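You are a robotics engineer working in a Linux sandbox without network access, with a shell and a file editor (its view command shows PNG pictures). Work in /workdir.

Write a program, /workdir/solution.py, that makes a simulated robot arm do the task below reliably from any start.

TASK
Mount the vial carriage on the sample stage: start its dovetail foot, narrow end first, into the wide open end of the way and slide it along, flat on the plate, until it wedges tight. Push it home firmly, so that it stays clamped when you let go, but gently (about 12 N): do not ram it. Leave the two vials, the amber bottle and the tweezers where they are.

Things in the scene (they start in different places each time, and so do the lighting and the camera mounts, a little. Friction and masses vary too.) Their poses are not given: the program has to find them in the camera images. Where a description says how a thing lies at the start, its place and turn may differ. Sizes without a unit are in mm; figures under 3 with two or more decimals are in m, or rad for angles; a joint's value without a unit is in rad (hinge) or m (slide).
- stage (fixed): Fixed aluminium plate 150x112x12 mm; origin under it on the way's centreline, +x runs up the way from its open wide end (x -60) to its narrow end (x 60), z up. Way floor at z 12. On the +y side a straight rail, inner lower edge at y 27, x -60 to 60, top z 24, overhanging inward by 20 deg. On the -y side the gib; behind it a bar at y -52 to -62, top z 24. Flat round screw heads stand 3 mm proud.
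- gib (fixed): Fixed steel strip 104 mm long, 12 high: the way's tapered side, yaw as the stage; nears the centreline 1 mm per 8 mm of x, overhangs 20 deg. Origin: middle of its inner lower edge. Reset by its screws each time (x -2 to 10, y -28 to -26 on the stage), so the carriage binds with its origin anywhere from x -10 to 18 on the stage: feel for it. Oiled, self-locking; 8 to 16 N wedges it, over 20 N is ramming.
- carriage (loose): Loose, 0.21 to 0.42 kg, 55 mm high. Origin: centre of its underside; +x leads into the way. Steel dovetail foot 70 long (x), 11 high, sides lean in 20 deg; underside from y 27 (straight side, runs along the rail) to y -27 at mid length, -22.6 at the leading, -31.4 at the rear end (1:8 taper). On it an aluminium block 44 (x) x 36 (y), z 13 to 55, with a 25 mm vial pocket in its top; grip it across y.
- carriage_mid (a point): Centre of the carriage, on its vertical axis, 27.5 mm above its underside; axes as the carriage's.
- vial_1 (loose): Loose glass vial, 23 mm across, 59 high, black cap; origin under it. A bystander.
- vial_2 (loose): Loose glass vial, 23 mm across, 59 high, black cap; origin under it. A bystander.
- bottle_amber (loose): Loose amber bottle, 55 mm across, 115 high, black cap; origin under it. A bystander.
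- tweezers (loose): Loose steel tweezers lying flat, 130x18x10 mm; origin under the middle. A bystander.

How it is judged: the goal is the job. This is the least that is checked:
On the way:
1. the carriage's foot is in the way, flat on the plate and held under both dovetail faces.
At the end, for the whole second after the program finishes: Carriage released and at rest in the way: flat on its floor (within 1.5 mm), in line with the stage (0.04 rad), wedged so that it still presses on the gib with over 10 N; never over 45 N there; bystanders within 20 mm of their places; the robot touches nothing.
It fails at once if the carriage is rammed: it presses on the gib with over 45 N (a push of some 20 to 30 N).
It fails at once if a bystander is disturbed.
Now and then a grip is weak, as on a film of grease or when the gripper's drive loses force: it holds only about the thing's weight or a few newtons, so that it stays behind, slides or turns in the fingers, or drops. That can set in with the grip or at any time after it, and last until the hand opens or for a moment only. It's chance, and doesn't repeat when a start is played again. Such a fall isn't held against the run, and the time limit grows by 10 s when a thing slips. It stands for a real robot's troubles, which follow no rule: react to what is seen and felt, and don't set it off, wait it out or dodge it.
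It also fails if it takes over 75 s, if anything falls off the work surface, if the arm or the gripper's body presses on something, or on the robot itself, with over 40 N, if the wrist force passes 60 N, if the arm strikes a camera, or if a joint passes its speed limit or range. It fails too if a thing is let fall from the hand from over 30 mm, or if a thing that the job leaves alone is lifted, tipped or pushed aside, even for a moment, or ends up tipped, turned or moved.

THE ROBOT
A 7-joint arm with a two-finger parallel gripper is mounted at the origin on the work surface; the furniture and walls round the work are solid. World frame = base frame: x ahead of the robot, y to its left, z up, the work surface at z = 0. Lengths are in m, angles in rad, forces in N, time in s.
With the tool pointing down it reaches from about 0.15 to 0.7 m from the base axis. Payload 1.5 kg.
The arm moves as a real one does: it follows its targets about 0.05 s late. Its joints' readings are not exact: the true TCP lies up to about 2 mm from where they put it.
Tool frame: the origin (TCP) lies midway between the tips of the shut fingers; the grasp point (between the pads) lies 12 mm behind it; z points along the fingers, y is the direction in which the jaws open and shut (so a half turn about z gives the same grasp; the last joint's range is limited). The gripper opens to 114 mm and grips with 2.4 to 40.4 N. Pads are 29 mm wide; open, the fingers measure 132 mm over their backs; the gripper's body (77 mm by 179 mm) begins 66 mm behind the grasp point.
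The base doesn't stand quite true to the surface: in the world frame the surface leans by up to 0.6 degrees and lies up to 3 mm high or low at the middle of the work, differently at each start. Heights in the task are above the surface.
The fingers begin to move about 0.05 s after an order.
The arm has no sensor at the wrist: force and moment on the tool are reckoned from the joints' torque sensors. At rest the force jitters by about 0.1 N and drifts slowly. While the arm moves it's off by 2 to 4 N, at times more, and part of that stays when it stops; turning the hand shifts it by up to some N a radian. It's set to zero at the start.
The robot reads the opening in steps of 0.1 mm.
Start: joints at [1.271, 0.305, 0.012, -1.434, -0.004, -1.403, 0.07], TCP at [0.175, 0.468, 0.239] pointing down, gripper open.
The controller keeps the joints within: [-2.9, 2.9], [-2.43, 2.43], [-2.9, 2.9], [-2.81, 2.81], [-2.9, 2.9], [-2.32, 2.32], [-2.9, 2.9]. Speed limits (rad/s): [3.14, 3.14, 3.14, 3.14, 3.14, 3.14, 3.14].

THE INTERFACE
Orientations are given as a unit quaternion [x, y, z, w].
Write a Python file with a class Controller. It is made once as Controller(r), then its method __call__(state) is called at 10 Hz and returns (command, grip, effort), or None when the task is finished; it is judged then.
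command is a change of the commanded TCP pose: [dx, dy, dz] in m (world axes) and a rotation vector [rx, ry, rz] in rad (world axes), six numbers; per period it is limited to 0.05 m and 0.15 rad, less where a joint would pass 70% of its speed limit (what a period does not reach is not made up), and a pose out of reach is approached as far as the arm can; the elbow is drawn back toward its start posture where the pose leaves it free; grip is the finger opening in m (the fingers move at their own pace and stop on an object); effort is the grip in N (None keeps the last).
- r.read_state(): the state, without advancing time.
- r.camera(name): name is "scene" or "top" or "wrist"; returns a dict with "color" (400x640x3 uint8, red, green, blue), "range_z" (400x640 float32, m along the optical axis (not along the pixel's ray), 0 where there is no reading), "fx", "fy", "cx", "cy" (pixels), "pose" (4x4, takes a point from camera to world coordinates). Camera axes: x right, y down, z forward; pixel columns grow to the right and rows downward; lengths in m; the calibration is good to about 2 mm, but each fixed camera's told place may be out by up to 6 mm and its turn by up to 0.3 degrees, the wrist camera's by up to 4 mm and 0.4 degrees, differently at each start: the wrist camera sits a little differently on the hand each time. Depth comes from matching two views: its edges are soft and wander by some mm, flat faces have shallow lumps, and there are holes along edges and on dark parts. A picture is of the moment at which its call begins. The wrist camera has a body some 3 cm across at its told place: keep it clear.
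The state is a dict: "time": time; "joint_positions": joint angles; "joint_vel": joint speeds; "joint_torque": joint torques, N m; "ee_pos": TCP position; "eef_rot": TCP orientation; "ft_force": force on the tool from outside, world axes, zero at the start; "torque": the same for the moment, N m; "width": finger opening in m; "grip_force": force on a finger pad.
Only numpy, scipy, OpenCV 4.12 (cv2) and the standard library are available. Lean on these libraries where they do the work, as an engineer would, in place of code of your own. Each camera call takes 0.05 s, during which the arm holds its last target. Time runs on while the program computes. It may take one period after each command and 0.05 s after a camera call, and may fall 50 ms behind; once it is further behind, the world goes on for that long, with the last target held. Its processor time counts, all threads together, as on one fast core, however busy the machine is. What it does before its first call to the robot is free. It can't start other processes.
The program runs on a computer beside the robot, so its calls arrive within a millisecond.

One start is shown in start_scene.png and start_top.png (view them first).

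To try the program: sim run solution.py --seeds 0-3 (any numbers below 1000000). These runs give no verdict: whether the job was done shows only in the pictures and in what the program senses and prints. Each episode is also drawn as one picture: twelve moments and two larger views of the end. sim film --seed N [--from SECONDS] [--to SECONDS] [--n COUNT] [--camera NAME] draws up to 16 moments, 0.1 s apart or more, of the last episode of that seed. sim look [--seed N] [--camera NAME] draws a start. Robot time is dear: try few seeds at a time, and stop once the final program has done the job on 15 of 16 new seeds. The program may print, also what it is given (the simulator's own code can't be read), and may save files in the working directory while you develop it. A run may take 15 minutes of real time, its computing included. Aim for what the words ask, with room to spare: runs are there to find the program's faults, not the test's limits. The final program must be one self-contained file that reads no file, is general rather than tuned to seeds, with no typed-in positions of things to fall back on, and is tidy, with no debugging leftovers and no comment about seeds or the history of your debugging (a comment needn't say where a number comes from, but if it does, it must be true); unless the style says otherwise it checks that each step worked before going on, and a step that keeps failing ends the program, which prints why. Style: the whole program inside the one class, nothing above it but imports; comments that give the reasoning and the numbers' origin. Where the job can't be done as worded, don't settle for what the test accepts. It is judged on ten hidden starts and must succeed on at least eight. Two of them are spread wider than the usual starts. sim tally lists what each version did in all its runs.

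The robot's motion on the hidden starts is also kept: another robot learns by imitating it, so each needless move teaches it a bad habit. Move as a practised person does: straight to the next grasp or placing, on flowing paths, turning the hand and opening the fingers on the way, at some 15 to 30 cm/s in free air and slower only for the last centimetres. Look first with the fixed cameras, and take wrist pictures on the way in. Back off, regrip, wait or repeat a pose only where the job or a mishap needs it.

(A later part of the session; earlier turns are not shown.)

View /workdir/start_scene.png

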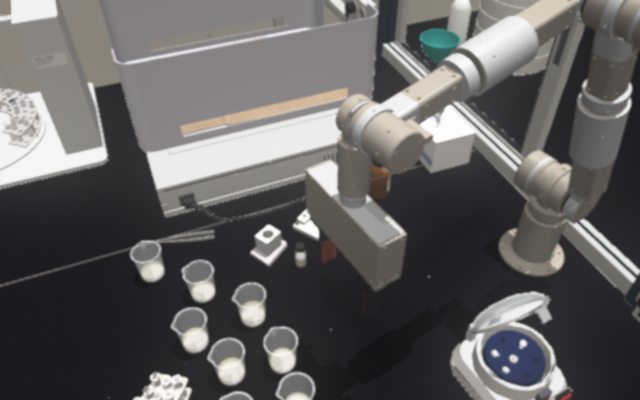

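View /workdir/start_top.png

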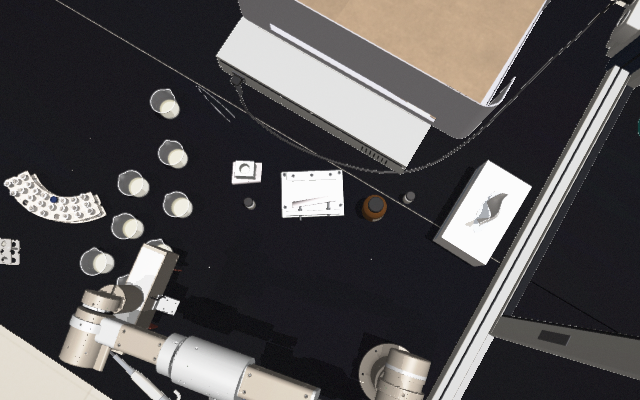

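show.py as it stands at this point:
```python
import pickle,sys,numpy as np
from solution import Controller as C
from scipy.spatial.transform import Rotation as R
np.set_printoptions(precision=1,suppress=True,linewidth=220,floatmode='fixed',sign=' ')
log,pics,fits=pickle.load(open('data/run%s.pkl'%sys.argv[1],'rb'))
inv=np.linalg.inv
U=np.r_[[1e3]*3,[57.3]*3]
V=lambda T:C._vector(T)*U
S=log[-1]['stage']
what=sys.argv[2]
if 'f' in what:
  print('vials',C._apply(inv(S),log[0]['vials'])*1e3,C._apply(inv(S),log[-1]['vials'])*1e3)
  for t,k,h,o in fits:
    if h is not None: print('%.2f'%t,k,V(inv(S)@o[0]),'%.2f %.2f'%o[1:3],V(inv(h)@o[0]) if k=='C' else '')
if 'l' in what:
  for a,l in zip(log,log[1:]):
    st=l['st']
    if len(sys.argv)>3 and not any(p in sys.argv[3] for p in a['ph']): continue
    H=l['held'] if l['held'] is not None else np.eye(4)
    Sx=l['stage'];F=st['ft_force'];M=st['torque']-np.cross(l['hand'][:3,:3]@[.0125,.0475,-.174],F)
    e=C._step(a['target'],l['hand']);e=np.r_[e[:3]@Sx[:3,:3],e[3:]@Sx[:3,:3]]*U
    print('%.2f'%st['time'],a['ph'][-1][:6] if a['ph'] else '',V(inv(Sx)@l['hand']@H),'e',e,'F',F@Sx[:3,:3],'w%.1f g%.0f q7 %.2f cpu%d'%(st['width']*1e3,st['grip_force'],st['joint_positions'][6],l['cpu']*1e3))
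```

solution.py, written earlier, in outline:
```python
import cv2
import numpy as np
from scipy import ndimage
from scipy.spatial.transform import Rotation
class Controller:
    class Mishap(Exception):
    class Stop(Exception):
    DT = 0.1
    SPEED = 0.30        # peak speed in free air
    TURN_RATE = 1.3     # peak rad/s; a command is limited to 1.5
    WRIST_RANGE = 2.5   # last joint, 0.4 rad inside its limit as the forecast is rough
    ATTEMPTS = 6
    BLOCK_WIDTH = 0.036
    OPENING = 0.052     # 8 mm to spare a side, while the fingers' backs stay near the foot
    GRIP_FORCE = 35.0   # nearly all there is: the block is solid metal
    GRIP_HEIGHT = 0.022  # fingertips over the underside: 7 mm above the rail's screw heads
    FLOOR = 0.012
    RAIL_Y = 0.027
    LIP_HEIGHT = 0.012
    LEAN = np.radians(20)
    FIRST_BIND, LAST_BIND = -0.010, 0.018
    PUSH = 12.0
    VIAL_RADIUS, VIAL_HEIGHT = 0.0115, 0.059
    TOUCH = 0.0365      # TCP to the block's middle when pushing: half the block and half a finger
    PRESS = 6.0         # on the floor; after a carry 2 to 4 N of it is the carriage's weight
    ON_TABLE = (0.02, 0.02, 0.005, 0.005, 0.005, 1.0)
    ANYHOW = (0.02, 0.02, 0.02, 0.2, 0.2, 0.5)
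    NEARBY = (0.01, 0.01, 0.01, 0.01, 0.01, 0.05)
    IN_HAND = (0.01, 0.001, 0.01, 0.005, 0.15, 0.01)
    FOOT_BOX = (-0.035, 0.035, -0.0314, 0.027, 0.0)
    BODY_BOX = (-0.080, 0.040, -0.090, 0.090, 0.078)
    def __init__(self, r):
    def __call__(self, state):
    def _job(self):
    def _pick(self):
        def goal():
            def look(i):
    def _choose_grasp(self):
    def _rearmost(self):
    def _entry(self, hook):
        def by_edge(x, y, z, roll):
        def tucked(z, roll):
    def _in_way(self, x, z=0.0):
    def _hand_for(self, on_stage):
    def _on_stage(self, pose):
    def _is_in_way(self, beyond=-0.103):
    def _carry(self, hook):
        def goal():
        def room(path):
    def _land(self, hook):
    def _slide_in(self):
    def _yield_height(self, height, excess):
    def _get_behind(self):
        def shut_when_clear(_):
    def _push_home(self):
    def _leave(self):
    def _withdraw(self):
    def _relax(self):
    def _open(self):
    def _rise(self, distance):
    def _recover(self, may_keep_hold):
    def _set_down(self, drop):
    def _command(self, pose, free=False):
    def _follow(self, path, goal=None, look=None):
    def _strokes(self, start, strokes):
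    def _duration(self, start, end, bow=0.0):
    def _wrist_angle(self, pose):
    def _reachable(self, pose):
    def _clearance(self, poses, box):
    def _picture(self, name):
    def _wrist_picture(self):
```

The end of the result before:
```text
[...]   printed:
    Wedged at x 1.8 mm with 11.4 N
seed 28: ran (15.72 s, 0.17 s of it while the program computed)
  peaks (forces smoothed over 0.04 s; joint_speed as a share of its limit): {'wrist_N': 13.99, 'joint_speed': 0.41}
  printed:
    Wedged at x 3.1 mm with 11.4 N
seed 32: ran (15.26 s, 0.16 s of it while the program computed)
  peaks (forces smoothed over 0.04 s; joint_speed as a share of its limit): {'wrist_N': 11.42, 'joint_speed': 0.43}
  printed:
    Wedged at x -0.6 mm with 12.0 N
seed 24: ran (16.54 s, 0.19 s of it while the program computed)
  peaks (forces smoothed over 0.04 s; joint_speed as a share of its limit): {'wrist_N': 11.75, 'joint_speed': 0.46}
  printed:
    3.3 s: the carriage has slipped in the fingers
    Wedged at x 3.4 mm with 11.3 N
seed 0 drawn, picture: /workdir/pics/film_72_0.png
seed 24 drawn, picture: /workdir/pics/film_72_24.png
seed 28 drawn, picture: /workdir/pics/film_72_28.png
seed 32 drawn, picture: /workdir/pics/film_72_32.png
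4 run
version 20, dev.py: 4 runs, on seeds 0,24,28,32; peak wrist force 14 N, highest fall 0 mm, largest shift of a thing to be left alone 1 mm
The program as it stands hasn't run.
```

```bash
cd /workdir && for n in 0 28 32; do echo == $n; python3 show.py $n f | head -3; python3 show.py $n l _land; done; python3 show.py 24 l | sed -n 26,60p
```

```text
== 0
vials [[ 338.1 -688.9    1.2]
 [ 371.8 -696.2    1.4]
 [ 220.5 -197.5   -2.0]
7.58 _land [-63.4  -8.2  41.9 -12.3  -0.0   0.2] e [ 1.2 -1.8 -0.4 -0.3 -0.0  0.2] F [ 6.4  0.8 -3.1] w35.9 g35 q7 2.14 cpu0
7.67 _land [-63.7  -7.8  40.3 -12.2  -0.0   0.2] e [ 1.5 -1.3  0.1 -0.2 -0.0  0.2] F [ 6.4  0.3 -2.9] w35.9 g35 q7 2.15 cpu0
7.78 _land [-64.5  -7.4  38.1 -12.2  -0.0   0.1] e [ 1.6 -1.0  0.6 -0.2 -0.0  0.1] F [ 5.8  0.5 -2.9] w35.9 g35 q7 2.15 cpu52
7.92 _land [-65.5  -6.8  36.0 -12.1   0.0   0.1] e [ 1.5 -0.4  1.2 -0.1  0.0  0.1] F [ 7.8  1.2 -4.4] w35.9 g35 q7 2.16 cpu0
8.03 _land [-66.8  -6.6  34.1 -12.1   0.1   0.1] e [ 1.2 -0.3  2.3 -0.1  0.1  0.1] F [ 6.8  0.0 -2.5] w35.9 g35 q7 2.16 cpu0
8.12 _land [-68.2  -6.3  32.0 -12.0   0.2   0.1] e [ 0.8 -0.1  3.1  0.0  0.2  0.1] F [ 6.8 -0.1 -1.9] w35.9 g35 q7 2.17 cpu0
8.22 _land [-69.0  -6.1  28.7 -12.0   0.1   0.1] e [ 0.2 -1.2  2.3 -0.0  0.1  0.1] F [ 7.5 -1.5 -1.4] w35.9 g35 q7 2.17 cpu36
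8.38 _land [-68.3  -4.1  25.0 -12.1  -0.0   0.1] e [ 0.9 -0.8  1.1 -0.1 -0.0  0.0] F [ 8.0 -0.8 -2.3] w35.9 g35 q7 2.18 cpu0
8.47 _land [-68.5  -3.1  21.9 -12.1  -0.1   0.1] e [ 0.7 -1.3  0.5 -0.1 -0.1  0.1] F [ 7.6  0.8 -2.6] w35.9 g35 q7 2.18 cpu0
8.57 _land [-66.1  -1.8  17.2 -11.6  -0.3  -0.3] e [ 3.0 -0.1 -2.0 -1.2 -0.3 -0.3] F [ 7.9 -1.7 -3.7] w35.9 g35 q7 2.19 cpu0
8.68 _land [-64.8  -1.6  15.6  -9.9  -0.4  -0.1] e [ 4.1 -0.3 -2.2 -1.6 -0.6 -0.2] F [ 8.1  0.3  3.6] w35.9 g35 q7 2.21 cpu38
8.82 _land [-67.5  -1.4  14.7  -7.7  -0.0  -0.2] e [ 1.5 -0.5 -1.7 -1.6 -0.2 -0.2] F [ 5.7 -1.7  2.9] w35.9 g35 q7 2.23 cpu0
8.93 _land [-67.0  -1.2  13.9  -5.6  -0.3   0.1] e [ 1.9  0.4 -1.6 -1.0 -0.4  0.1] F [ 8.1  0.7  3.1] w35.9 g35 q7 2.25 cpu0
9.03 _land [-67.2  -1.3  13.3  -4.0  -0.3   0.2] e [ 1.7  0.9 -1.5 -0.8 -0.4  0.2] F [ 9.6 -0.7  2.1] w35.9 g35 q7 2.28 cpu0
9.12 _land [-67.8  -1.2  13.0  -2.8  -0.1   0.0] e [ 1.7  1.4 -1.3 -0.6 -0.2 -0.1] F [ 8.0  0.3  2.5] w35.9 g35 q7 2.29 cpu38
9.28 _land [-68.7  -1.7  12.6  -1.8   0.1  -0.2] e [ 0.9  1.3 -1.2 -0.5  0.0 -0.3] F [ 7.8  0.4  2.7] w35.9 g35 q7 2.31 cpu0
9.38 _land [-69.2  -2.8  12.3  -1.0   0.1  -0.1] e [ 0.4  0.6 -1.1 -0.4  0.0 -0.1] F [ 6.8  1.6 -0.8] w35.9 g35 q7 2.33 cpu0
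9.47 _land [-69.1  -4.2  12.2  -0.5   0.0   0.1] e [ 0.4 -0.6 -1.1 -0.3 -0.1 -0.0] F [ 8.5  2.0 -2.0] w35.9 g35 q7 2.34 cpu0
9.57 _land [-70.0  -6.0  12.1  -0.3  -0.0   0.3] e [-0.4 -2.4 -1.1 -0.2 -0.1  0.2] F [ 7.3 -1.0 -1.3] w35.9 g35 q7 2.34 cpu13
== 28
vials [[ 221.9 -545.5    1.3]
 [ 257.8 -562.7    1.1]
 [ 197.5   16.2   -2.9]
6.92 _land [-61.9  -7.2  41.8 -12.1  -0.1   0.0] e [ 1.5 -0.9 -0.7 -0.3 -0.1  0.1] F [-0.7 -1.1 -0.6] w35.9 g35 q7 2.30 cpu0
7.03 _land [-62.2  -6.9  40.2 -12.1  -0.1   0.0] e [ 1.9 -0.5 -0.2 -0.2 -0.1  0.0] F [-1.1  0.3 -1.6] w35.9 g35 q7 2.31 cpu0
7.12 _land [-62.8  -6.2  38.3 -12.1  -0.0  -0.1] e [ 2.2  0.1  0.7 -0.2 -0.0 -0.1] F [-0.5 -0.1 -0.3] w35.9 g35 q7 2.31 cpu34
7.28 _land [-64.2  -6.0  36.7 -12.1   0.1  -0.1] e [ 1.7  0.3  1.8 -0.1  0.1 -0.1] F [ 0.0  0.3 -0.5] w35.9 g35 q7 2.32 cpu0
7.38 _land [-65.8  -6.1  34.8 -12.0   0.2  -0.0] e [ 1.1  0.2  2.9 -0.0  0.2 -0.0] F [-1.1 -2.1 -1.2] w35.9 g35 q7 2.32 cpu0
7.47 _land [-66.7  -6.5  31.2 -12.1   0.1   0.0] e [ 1.1 -0.2  2.2 -0.0  0.1  0.0] F [-0.4 -1.0 -1.3] w35.9 g35 q7 2.33 cpu0
7.58 _land [-67.3  -6.5  27.6 -12.1   0.1   0.1] e [ 0.5 -1.5  1.2 -0.1 -0.0  0.1] F [ 0.1 -1.8 -0.7] w35.9 g35 q7 2.33 cpu51
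7.72 _land [-67.3  -5.1  24.3 -12.1  -0.0   0.1] e [ 0.4 -1.7  0.4 -0.1 -0.1  0.1] F [-1.4 -2.2 -0.7] w35.9 g35 q7 2.33 cpu0
7.83 _land [-67.3  -3.6  21.6 -12.1  -0.1   0.1] e [ 0.5 -1.7  0.1 -0.1 -0.1  0.1] F [-2.6 -1.4 -0.7] w35.9 g35 q7 2.33 cpu0
7.92 _land [-65.0  -1.7  17.5 -11.5  -0.3  -0.2] e [ 2.7 -0.0 -1.7 -1.0 -0.4 -0.2] F [ 0.0 -1.6 -0.1] w35.9 g35 q7 2.34 cpu0
8.03 _land [-64.4  -1.6  15.6  -9.9  -0.5  -0.1] e [ 3.2 -0.1 -1.8 -1.4 -0.6 -0.1] F [ 0.6 -2.0  5.2] w35.9 g35 q7 2.36 cpu39
8.18 _land [-66.6  -1.8  14.8  -7.8  -0.1  -0.3] e [ 1.2 -0.7 -1.2 -1.5 -0.2 -0.3] F [-2.5 -3.6  5.5] w35.9 g35 q7 2.39 cpu1
8.28 _land [-66.1  -1.1  13.9  -5.6  -0.3   0.1] e [ 1.6  0.5 -1.1 -1.0 -0.4  0.1] F [-0.5 -1.3  5.0] w35.9 g35 q7 2.42 cpu0
8.38 _land [-66.0  -1.2  13.3  -4.0  -0.3   0.2] e [ 1.6  1.0 -1.0 -0.7 -0.4  0.2] F [-1.4 -1.4  5.1] w35.9 g35 q7 2.44 cpu0
8.47 _land [-66.0  -1.1  13.2  -2.8   0.0   0.2] e [ 1.7  1.6 -0.8 -0.6 -0.2  0.1] F [ 0.1 -0.9  4.9] w35.9 g35 q7 2.46 cpu38
8.62 _land [-66.8  -2.6  12.8  -1.8   0.1   0.1] e [ 0.9  0.6 -0.7 -0.5 -0.1  0.1] F [-0.9 -0.3  4.5] w35.9 g35 q7 2.48 cpu0
8.72 _land [-66.8  -2.7  12.5  -0.9   0.1   0.3] e [ 1.0  0.8 -0.6 -0.3 -0.1  0.3] F [-0.3  0.4  4.2] w35.9 g35 q7 2.50 cpu0
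8.82 _land [-66.8  -2.7  12.3  -0.4   0.2   0.3] e [ 1.0  0.9 -0.6 -0.2 -0.1  0.2] F [-0.9 -1.5  4.2] w35.9 g35 q7 2.51 cpu0
8.93 _land [-66.8  -2.6  12.3  -0.1   0.2   0.1] e [ 1.0  1.1 -0.6 -0.0 -0.1  0.1] F [-0.4 -1.5  4.3] w35.9 g35 q7 2.52 cpu13
== 32
vials [[ 200.8 -642.6    5.5]
 [ 239.1 -628.2    4.9]
 [ 243.2 -670.8    5.5]
7.06 _land [-68.1  -7.6  41.7 -12.4  -0.1   0.1] e [ 1.9 -1.2 -0.6 -0.3 -0.1  0.2] F [-2.7 -0.4 -4.1] w36.4 g35 q7 2.13 cpu0
7.16 _land [-68.7  -7.6  40.0 -12.4  -0.1   0.1] e [ 1.9 -1.2 -0.2 -0.3 -0.1  0.2] F [ 0.0 -1.1 -5.0] w36.4 g35 q7 2.14 cpu0
7.26 _land [-69.3  -7.3  37.9 -12.4  -0.1   0.1] e [ 2.1 -0.9  0.3 -0.3 -0.1  0.2] F [-0.1 -0.4 -2.2] w36.4 g35 q7 2.15 cpu39
7.41 _land [-70.4  -6.8  35.7 -12.3  -0.0   0.1] e [ 1.9 -0.4  0.9 -0.2 -0.0  0.1] F [-0.8 -0.7 -2.8] w36.4 g35 q7 2.15 cpu0
7.51 _land [-71.8  -6.8  33.7 -12.3   0.0   0.1] e [ 1.5 -0.4  1.8 -0.1  0.0  0.1] F [-0.8 -0.9 -2.9] w36.4 g35 q7 2.16 cpu0
7.61 _land [-73.3  -6.6  31.7 -12.2   0.1   0.1] e [ 1.0 -0.2  2.8 -0.0  0.1  0.1] F [-0.4 -0.5 -3.0] w36.4 g35 q7 2.17 cpu0
7.71 _land [-74.8  -6.1  29.2 -12.2   0.2   0.2] e [-0.1 -1.2  2.8 -0.0  0.1  0.2] F [-1.1 -0.3 -2.8] w36.4 g35 q7 2.17 cpu44
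7.86 _land [-74.8  -5.1  25.3 -12.2   0.0   0.2] e [-0.1 -1.8  1.6 -0.1  0.0  0.2] F [-1.8 -1.3 -3.6] w36.4 g35 q7 2.17 cpu0
7.96 _land [-74.7  -3.9  21.9 -12.3  -0.1   0.2] e [ 0.0 -2.1  0.6 -0.1 -0.1  0.2] F [-1.7 -0.5 -2.1] w36.4 g35 q7 2.18 cpu0
8.06 _land [-72.1  -1.7  16.9 -11.6  -0.3  -0.3] e [ 2.5  0.1 -2.1 -1.2 -0.3 -0.4] F [-0.9 -1.4 -3.0] w36.4 g35 q7 2.19 cpu0
8.16 _land [-71.2  -2.0  15.7  -9.9  -0.5  -0.1] e [ 3.4 -0.6 -1.6 -1.6 -0.5 -0.1] F [-0.5 -0.8  5.2] w36.3 g35 q7 2.20 cpu55
8.31 _land [-72.8  -1.6  14.7  -7.7  -0.3  -0.2] e [ 1.8 -0.5 -1.2 -1.6 -0.3 -0.2] F [-1.3 -3.9  6.0] w36.3 g35 q7 2.23 cpu0
8.41 _land [-72.6  -1.3  13.9  -5.7  -0.4   0.0] e [ 2.0  0.4 -1.1 -1.0 -0.4  0.0] F [-0.2  0.6  3.6] w36.3 g35 q7 2.25 cpu0
8.51 _land [-72.5  -1.4  13.3  -4.1  -0.5   0.3] e [ 2.1  1.0 -1.0 -0.7 -0.5  0.2] F [-0.4  0.6  4.5] w36.3 g35 q7 2.27 cpu0
8.61 _land [-72.6  -1.3  13.1  -2.8  -0.2   0.0] e [ 2.2  1.7 -0.8 -0.7 -0.2 -0.1] F [-1.4 -0.7  4.9] w36.3 g35 q7 2.28 cpu41
8.76 _land [-72.6  -1.3  12.7  -1.6  -0.1  -0.0] e [ 2.2  2.1 -0.7 -0.4 -0.2 -0.1] F [-0.4  0.5  3.8] w36.3 g35 q7 2.30 cpu0
8.86 _land [-73.0  -1.6  12.4  -0.8  -0.1   0.0] e [ 1.8  2.1 -0.7 -0.2 -0.1 -0.0] F [ 0.1  0.8  4.0] w36.3 g35 q7 2.31 cpu0
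8.96 _land [-73.5  -1.9  12.2  -0.3  -0.0   0.0] e [ 1.3  2.0 -0.7 -0.1 -0.0 -0.1] F [-1.4 -0.9  3.7] w36.3 g35 q7 2.32 cpu1
9.06 _land [-73.6  -2.2  12.1   0.0  -0.0   0.0] e [ 1.2  1.7 -0.7  0.1 -0.0 -0.0] F [-1.0  0.4  3.0] w36.3 g35 q7 2.33 cpu0
2.94 _pick [-126.1   79.7   20.4   -0.4    0.7   76.7] e [ 1.4  0.7 -2.3 -0.1 -0.2 -0.0] F [-0.4 -0.2  0.1] w39.8 g0 q7 0.87 cpu0
3.04 _pick [-127.4   78.1    1.0    0.0   -0.4 -103.3] e [ 0.5  0.6 -2.5 -0.1 -0.2 -0.2] F [-1.4  0.2  0.1] w35.9 g35 q7 0.88 cpu40
3.19 _carry [-126.3   76.7    1.9    0.1   -0.6 -103.2] e [ 1.6 -0.8 -4.8 -0.3 -0.3 -0.1] F [-1.6 -1.1 -4.5] w35.9 g35 q7 0.88 cpu0
3.29 _carry [-125.8   75.8    3.5    0.2    0.0 -103.2] e [ 2.0 -1.9 -7.0 -0.3 -0.3 -0.0] F [-1.4  0.8 -3.7] w35.9 g24 q7 0.89 cpu13
3.44 _relax [-125.9   75.5    8.6    0.2    0.0 -103.2] e [ 0.9 -1.3  1.5 -0.2 -0.1  0.1] F [-0.0 -0.1 -4.1] w35.9 g35 q7 0.89 cpu0
3.54 _relax [-128.0   77.5    6.9    0.1    0.2 -103.0] e [-2.1  1.4  4.7  0.3  0.3  0.2] F [-0.5 -1.7 -3.1] w35.9 g35 q7 0.89 cpu48
3.69 _set_d [-127.9   77.0    5.3    0.1    0.2 -103.0] e [-2.0  1.0  5.0  0.3  0.3  0.2] F [-1.6 -0.5 -2.5] w35.9 g35 q7 0.89 cpu0
3.79 _set_d [-127.7   76.7    2.1    0.2    0.1 -103.0] e [-1.9  0.7  3.9  0.2  0.2  0.2] F [-0.6 -0.9 -3.2] w35.9 g35 q7 0.90 cpu0
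3.89 _set_d [-127.4   78.1   24.3   -0.6    0.8   77.0] e [-1.9  0.9  5.0  0.2  0.2  0.2] F [-1.8  0.4  6.6] w35.9 g35 q7 0.90 cpu0
3.99 _open [-127.6   79.5   22.5   -0.4    0.6   77.1] e [-2.1  2.3  3.1  0.4  0.3  0.3] F [-1.3 -0.4 -0.3] w38.4 g0 q7 0.90 cpu0
4.09 _open [-125.4   78.0   20.3   -0.8    0.8   77.0] e [-0.1  1.1  1.6  0.1  0.1  0.1] F [-0.6 -0.8 -0.2] w47.9 g0 q7 0.90 cpu48
4.24 _pick [-125.0   78.7   19.3   -0.7    0.8   76.9] e [ 0.4  1.8  0.4  0.1  0.1  0.0] F [-0.9 -0.1  0.7] w51.8 g0 q7 0.91 cpu0
4.34 _pick [-124.7   78.0   18.2   -0.8    0.9   76.9] e [ 1.1  1.1 -1.1 -0.1 -0.1 -0.0] F [-1.3 -0.3  0.5] w52.0 g0 q7 0.91 cpu0
4.44 _pick [-124.8   77.2   17.0   -0.7    0.9   76.9] e [ 1.6  0.3 -2.9 -0.2 -0.3 -0.1] F [-0.7 -0.9 -0.3] w52.0 g0 q7 0.91 cpu0
4.54 _pick [-125.5   76.7   17.8   -0.6    0.8   77.0] e [ 1.4 -0.1 -2.9 -0.3 -0.3 -0.0] F [-0.1  0.0 -1.9] w52.0 g0 q7 0.91 cpu0
4.64 _pick [-126.9   76.7   19.8   -0.3    0.6   77.1] e [ 0.5 -0.2 -1.3 -0.1 -0.2  0.0] F [-1.7 -0.0 -0.5] w52.0 g0 q7 0.91 cpu0
4.74 _pick [-127.9   76.6   21.3   -0.1    0.5   77.1] e [-0.4 -0.2  0.0 -0.0 -0.0  0.1] F [-1.2 -0.8 -0.4] w52.0 g0 q7 0.92 cpu0
4.84 _pick [-128.5   76.4   22.1    0.0    0.5   77.2] e [-1.0 -0.5  0.8  0.0  0.0  0.1] F [-0.5  0.6  0.5] w49.6 g0 q7 0.92 cpu0
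4.94 _pick [-128.9   76.1   22.3    0.1    0.5   77.2] e [-1.3 -0.7  1.1  0.1  0.1  0.2] F [-1.1 -0.2  0.8] w39.8 g0 q7 0.92 cpu0
5.04 _pick [-128.0   76.5   -0.9    0.0   -0.4 -102.9] e [-0.7 -1.2  1.2 -0.0 -0.0  0.2] F [-1.7 -0.7  1.4] w35.9 g35 q7 0.92 cpu47
5.19 _carry [-128.1   76.3   -0.5    0.0   -0.5 -103.0] e [-0.8 -1.4 -1.6 -0.1  0.0  0.1] F [-2.9 -0.6 -3.2] w35.9 g35 q7 0.92 cpu1
5.29 _carry [-127.1   75.6    4.2    0.2   -0.5 -103.0] e [ 0.6 -2.5 -5.4 -0.2 -0.1  0.1] F [-0.8  0.3 -3.6] w35.9 g35 q7 0.92 cpu35
5.44 _carry [-127.4   76.9   13.8    0.0   -0.4 -103.1] e [ 0.4 -1.2 -6.1 -0.1 -0.0  0.0] F [-3.4  0.1 -5.7] w35.9 g35 q7 0.93 cpu1
5.54 _carry [-127.6   78.1   26.2   -0.0   -0.3 -103.0] e [-0.1 -0.1 -4.2  0.0  0.0 -0.0] F [-0.3 -0.6 -3.6] w35.9 g35 q7 0.93 cpu0
5.64 _carry [-127.8   79.2   37.0   -0.5   -0.2 -102.5] e [-2.9  0.5 -2.1  0.2  0.2 -0.6] F [-1.7 -0.5 -3.2] w35.9 g35 q7 0.92 cpu42
5.79 _carry [-123.8   79.5   43.2   -0.6   -0.4 -100.6] e [-3.6  0.0  0.9  0.0 -0.0 -1.2] F [-2.1 -0.4 -5.1] w35.9 g35 q7 0.88 cpu0
5.89 _carry [-120.1   83.3   45.5   -1.2   -0.1  -97.5] e [-6.5  2.8  3.2  0.4  0.2 -1.7] F [-2.8  0.3 -3.3] w35.9 g35 q7 0.82 cpu0
5.99 _carry [-110.9   82.9   44.7   -1.4   -0.3  -93.5] e [-5.4  1.7  2.5  0.2 -0.1 -2.2] F [-0.3  0.3 -2.6] w35.9 g35 q7 0.74 cpu38
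6.14 _carry [-100.8   85.7   44.1   -2.1   -0.2  -88.5] e [-3.9  4.3  1.7  0.4  0.0 -2.5] F [-2.0  0.7 -3.7] w35.9 g35 q7 0.63 cpu0
6.24 _carry [-93.4  81.4  44.0  -2.5  -0.5 -82.6] e [-5.3  0.8  1.6  0.1 -0.3 -2.5] F [-2.4 -2.1 -2.2] w35.9 g35 q7 0.52 cpu0
6.34 _carry [-83.1  80.0  43.1  -3.0  -0.6 -76.9] e [-3.7  1.0  1.2  0.1 -0.5 -3.2] F [-1.0 -0.3 -3.1] w35.9 g35 q7 0.40 cpu42
6.49 _carry [-70.8  83.6  43.4  -3.4  -0.1 -69.7] e [ 1.2  7.2  1.2  0.8 -0.6 -3.1] F [-0.3  0.6 -2.9] w35.9 g35 q7 0.26 cpu0
6.59 _carry [-68.3  76.3  43.4  -4.6  -0.4 -63.0] e [-2.3  4.2  1.0  0.4 -0.4 -3.7] F [-0.1 -1.0 -5.2] w35.9 g35 q7 0.13 cpu0
6.69 _carry [-63.8  68.7  43.4  -5.4  -0.7 -55.5] e [-2.4  2.1  0.8  0.2 -0.5 -3.5] F [ 1.1 -1.0 -3.2] w35.9 g35 q7 -0.00 cpu50
6.84 _carry [-58.9  67.2  43.5  -6.2  -0.1 -48.4] e [-0.5  7.1  0.7  0.8 -0.2 -3.9] F [-1.2  1.3 -3.7] w35.9 g35 q7 -0.14 cpu1
```

```bash
cd /workdir && cat > clr.py <<'P'
import pickle,sys,numpy as np
from solution import Controller as C
inv=np.linalg.inv
np.set_printoptions(precision=1,suppress=True,linewidth=200)
def boxd(T,b,pts):
    q=C._apply(inv(T),pts); b=np.array(b)/1e3
    return np.linalg.norm(q-np.clip(q,b[0::2],b[1::2]),axis=1).min()
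for n in sys.argv[1:]:
  log,pics,fits=pickle.load(open('data/run%s.pkl'%n,'rb'))
  S=log[-1]['stage']; V=log[-1]['vials']; V=V[np.linalg.norm(V[:,:2],axis=1)<0.25]
  pts=C._apply(S,np.array([[v[0],v[1],z] for v in V for z in np.linspace(0.005,0.056,12)]))
  print('seed',n,'vials',V[:,:2].ravel()*1e3,'start',C._vector(inv(S)@log[0]['car'])*np.r_[[1e3]*3,[57.3]*3])
  for a,l in zip(log,log[1:]):
    w=l['st']['width']*500
    f=min(boxd(l['hand'],(-14.5,14.5,w,w+9,0,78),pts),boxd(l['hand'],(-14.5,14.5,-w-9,-w,0,78),pts))-.0115
    c=9
    if l['held'] is not None: c=boxd(l['hand']@l['held'],(-35,35,-31.4,27,0,11),pts)-.0115
    if min(f,c)<0.007: print('%.2f'%l['st']['time'],a['ph'],'finger %.1f foot %.1f'%(f*1e3,c*1e3),C._vector(inv(S)@l['hand'])*np.r_[[1e3]*3,[57.3]*3])
P
python3 clr.py 0 28 32 24
```

```text
seed 0 vials [ 158.7   33.5 -121.8  -32. ] start [-157.6   85.2   -1.4    0.2   -0.1  146.3]
8.12 ['_land'] finger 26.6 foot 6.6 [-69.5  -1.9  53.3 -12.1   0.4  -0.1]
8.22 ['_land'] finger 25.8 foot 5.9 [-70.2  -1.6  49.8 -12.1   0.3  -0.1]
8.38 ['_land'] finger 26.7 foot 6.6 [-69.6   0.4  46.1 -12.2   0.2  -0.1]
8.47 ['_land'] finger 26.7 foot 6.4 [-69.8   1.4  43.  -12.2   0.1  -0.1]
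9.28 ['_land'] finger 26.2 foot 6.4 [-69.6  -1.3  33.6  -1.8   0.2  -0.4]
9.38 ['_land'] finger 25.7 foot 5.9 [-70.1  -2.7  33.3  -1.    0.2  -0.3]
9.47 ['_land'] finger 25.7 foot 6.1 [-70.1  -4.2  33.1  -0.5   0.1  -0.2]
9.57 ['_land'] finger 24.9 foot 5.3 [-70.9  -6.1  33.1  -0.3   0.1   0.1]
9.72 ['_slide_in'] finger 25.1 foot 5.6 [-70.8  -6.5  33.   -0.2   0.    0.4]
9.82 ['_slide_in'] finger 26.3 foot 6.7 [-69.7  -5.5  33.   -0.1   0.2   0.4]
seed 28 vials [-119.3   11.5] start [ 11.9 131.5  -2.2   0.5   0.  114.1]
7.38 ['_land'] finger 27.0 foot 6.6 [-66.5  -2.1  55.2 -12.2   1.   -0.1]
7.47 ['_land'] finger 25.9 foot 5.6 [-67.5  -2.4  51.6 -12.2   1.   -0.1]
7.58 ['_land'] finger 25.2 foot 4.9 [-68.3  -2.4  47.8 -12.3   0.9   0. ]
7.72 ['_land'] finger 25.2 foot 4.8 [-68.4  -1.   44.5 -12.3   0.8   0. ]
7.83 ['_land'] finger 25.4 foot 4.8 [-68.4   0.5  41.8 -12.3   0.7   0. ]
8.18 ['_land'] finger 26.4 foot 5.6 [-67.7   0.8  35.3  -7.9   0.6  -0.3]
8.28 ['_land'] finger 26.7 foot 6.0 [-67.3   0.7  34.5  -5.8   0.5   0.1]
8.38 ['_land'] finger 26.5 foot 6.0 [-67.2   0.1  33.9  -4.1   0.5   0.2]
8.47 ['_land'] finger 26.6 foot 6.1 [-67.2  -0.3  33.5  -2.9   0.6   0.1]
8.62 ['_land'] finger 25.6 foot 5.3 [-68.   -2.1  33.1  -1.9   0.8   0.1]
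8.72 ['_land'] finger 25.5 foot 5.3 [-67.9  -2.5  32.8  -1.1   0.7   0.3]
8.82 ['_land'] finger 25.5 foot 5.3 [-67.9  -2.7  32.6  -0.5   0.8   0.3]
8.93 ['_land'] finger 25.6 foot 5.3 [-67.9  -2.8  32.6  -0.2   0.8   0.1]
9.07 ['_slide_in'] finger 25.5 foot 5.3 [-68.   -3.   32.5  -0.1   0.7   0.2]
9.18 ['_slide_in'] finger 25.6 foot 5.3 [-67.8  -2.9  32.6   0.    1.    0.1]
seed 32 vials [ 249.5   12.4 -127.3  -15.6] start [-171.1   50.6   -0.7    0.4   -0.   143.1]
7.71 ['_land'] finger 27.7 foot 5.9 [-74.   -0.9  50.6 -11.1  -0.4   1.1]
7.86 ['_land'] finger 27.5 foot 6.0 [-74.    0.1  46.8 -11.2  -0.5   1.1]
7.96 ['_land'] finger 27.5 foot 6.0 [-74.    1.3  43.4 -11.3  -0.6   1.1]
9.16 ['_slide_in'] finger 28.4 foot 6.6 [-73.4  -2.9  33.9   1.   -0.7   0.9]
seed 24 vials [-135.7   -6.1] start [-126.    79.    -2.1    0.6    0.  -103.6]
```

View /workdir/pics/film_72_0.png

```bash
cd /workdir && cat > idle.py <<'P'
class Controller:
    def __init__(s,r): pass
    def __call__(s,st):
        return None if st['time']>15 else ([0]*6,0.11,None)
P
sim run idle.py --seeds 0 | head -3; sim tally | tail -2
```

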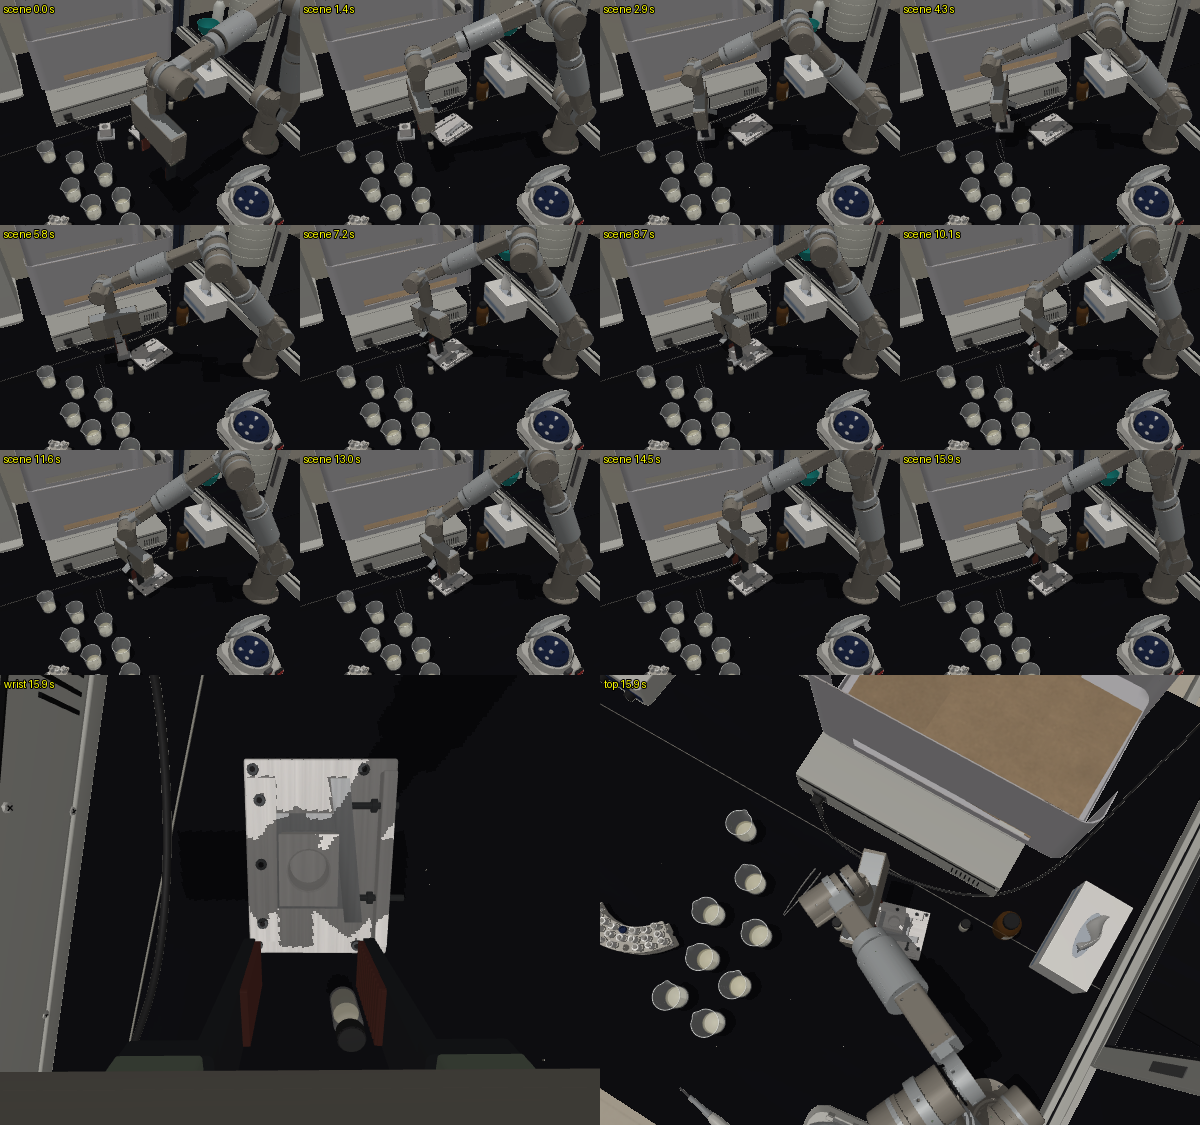

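```text
seed 0: ran (16.4 s)
  peaks (forces smoothed over 0.04 s; joint_speed as a share of its limit): {'wrist_N': 0.11, 'joint_speed': 0.0}
seed 0 drawn, picture: /workdir/pics/film_73_0.png
version 21, idle.py: 1 runs, on seeds 0; peak wrist force 0 N, highest fall 0 mm, largest shift of a thing to be left alone 0 mm
The program as it stands hasn't run.
```

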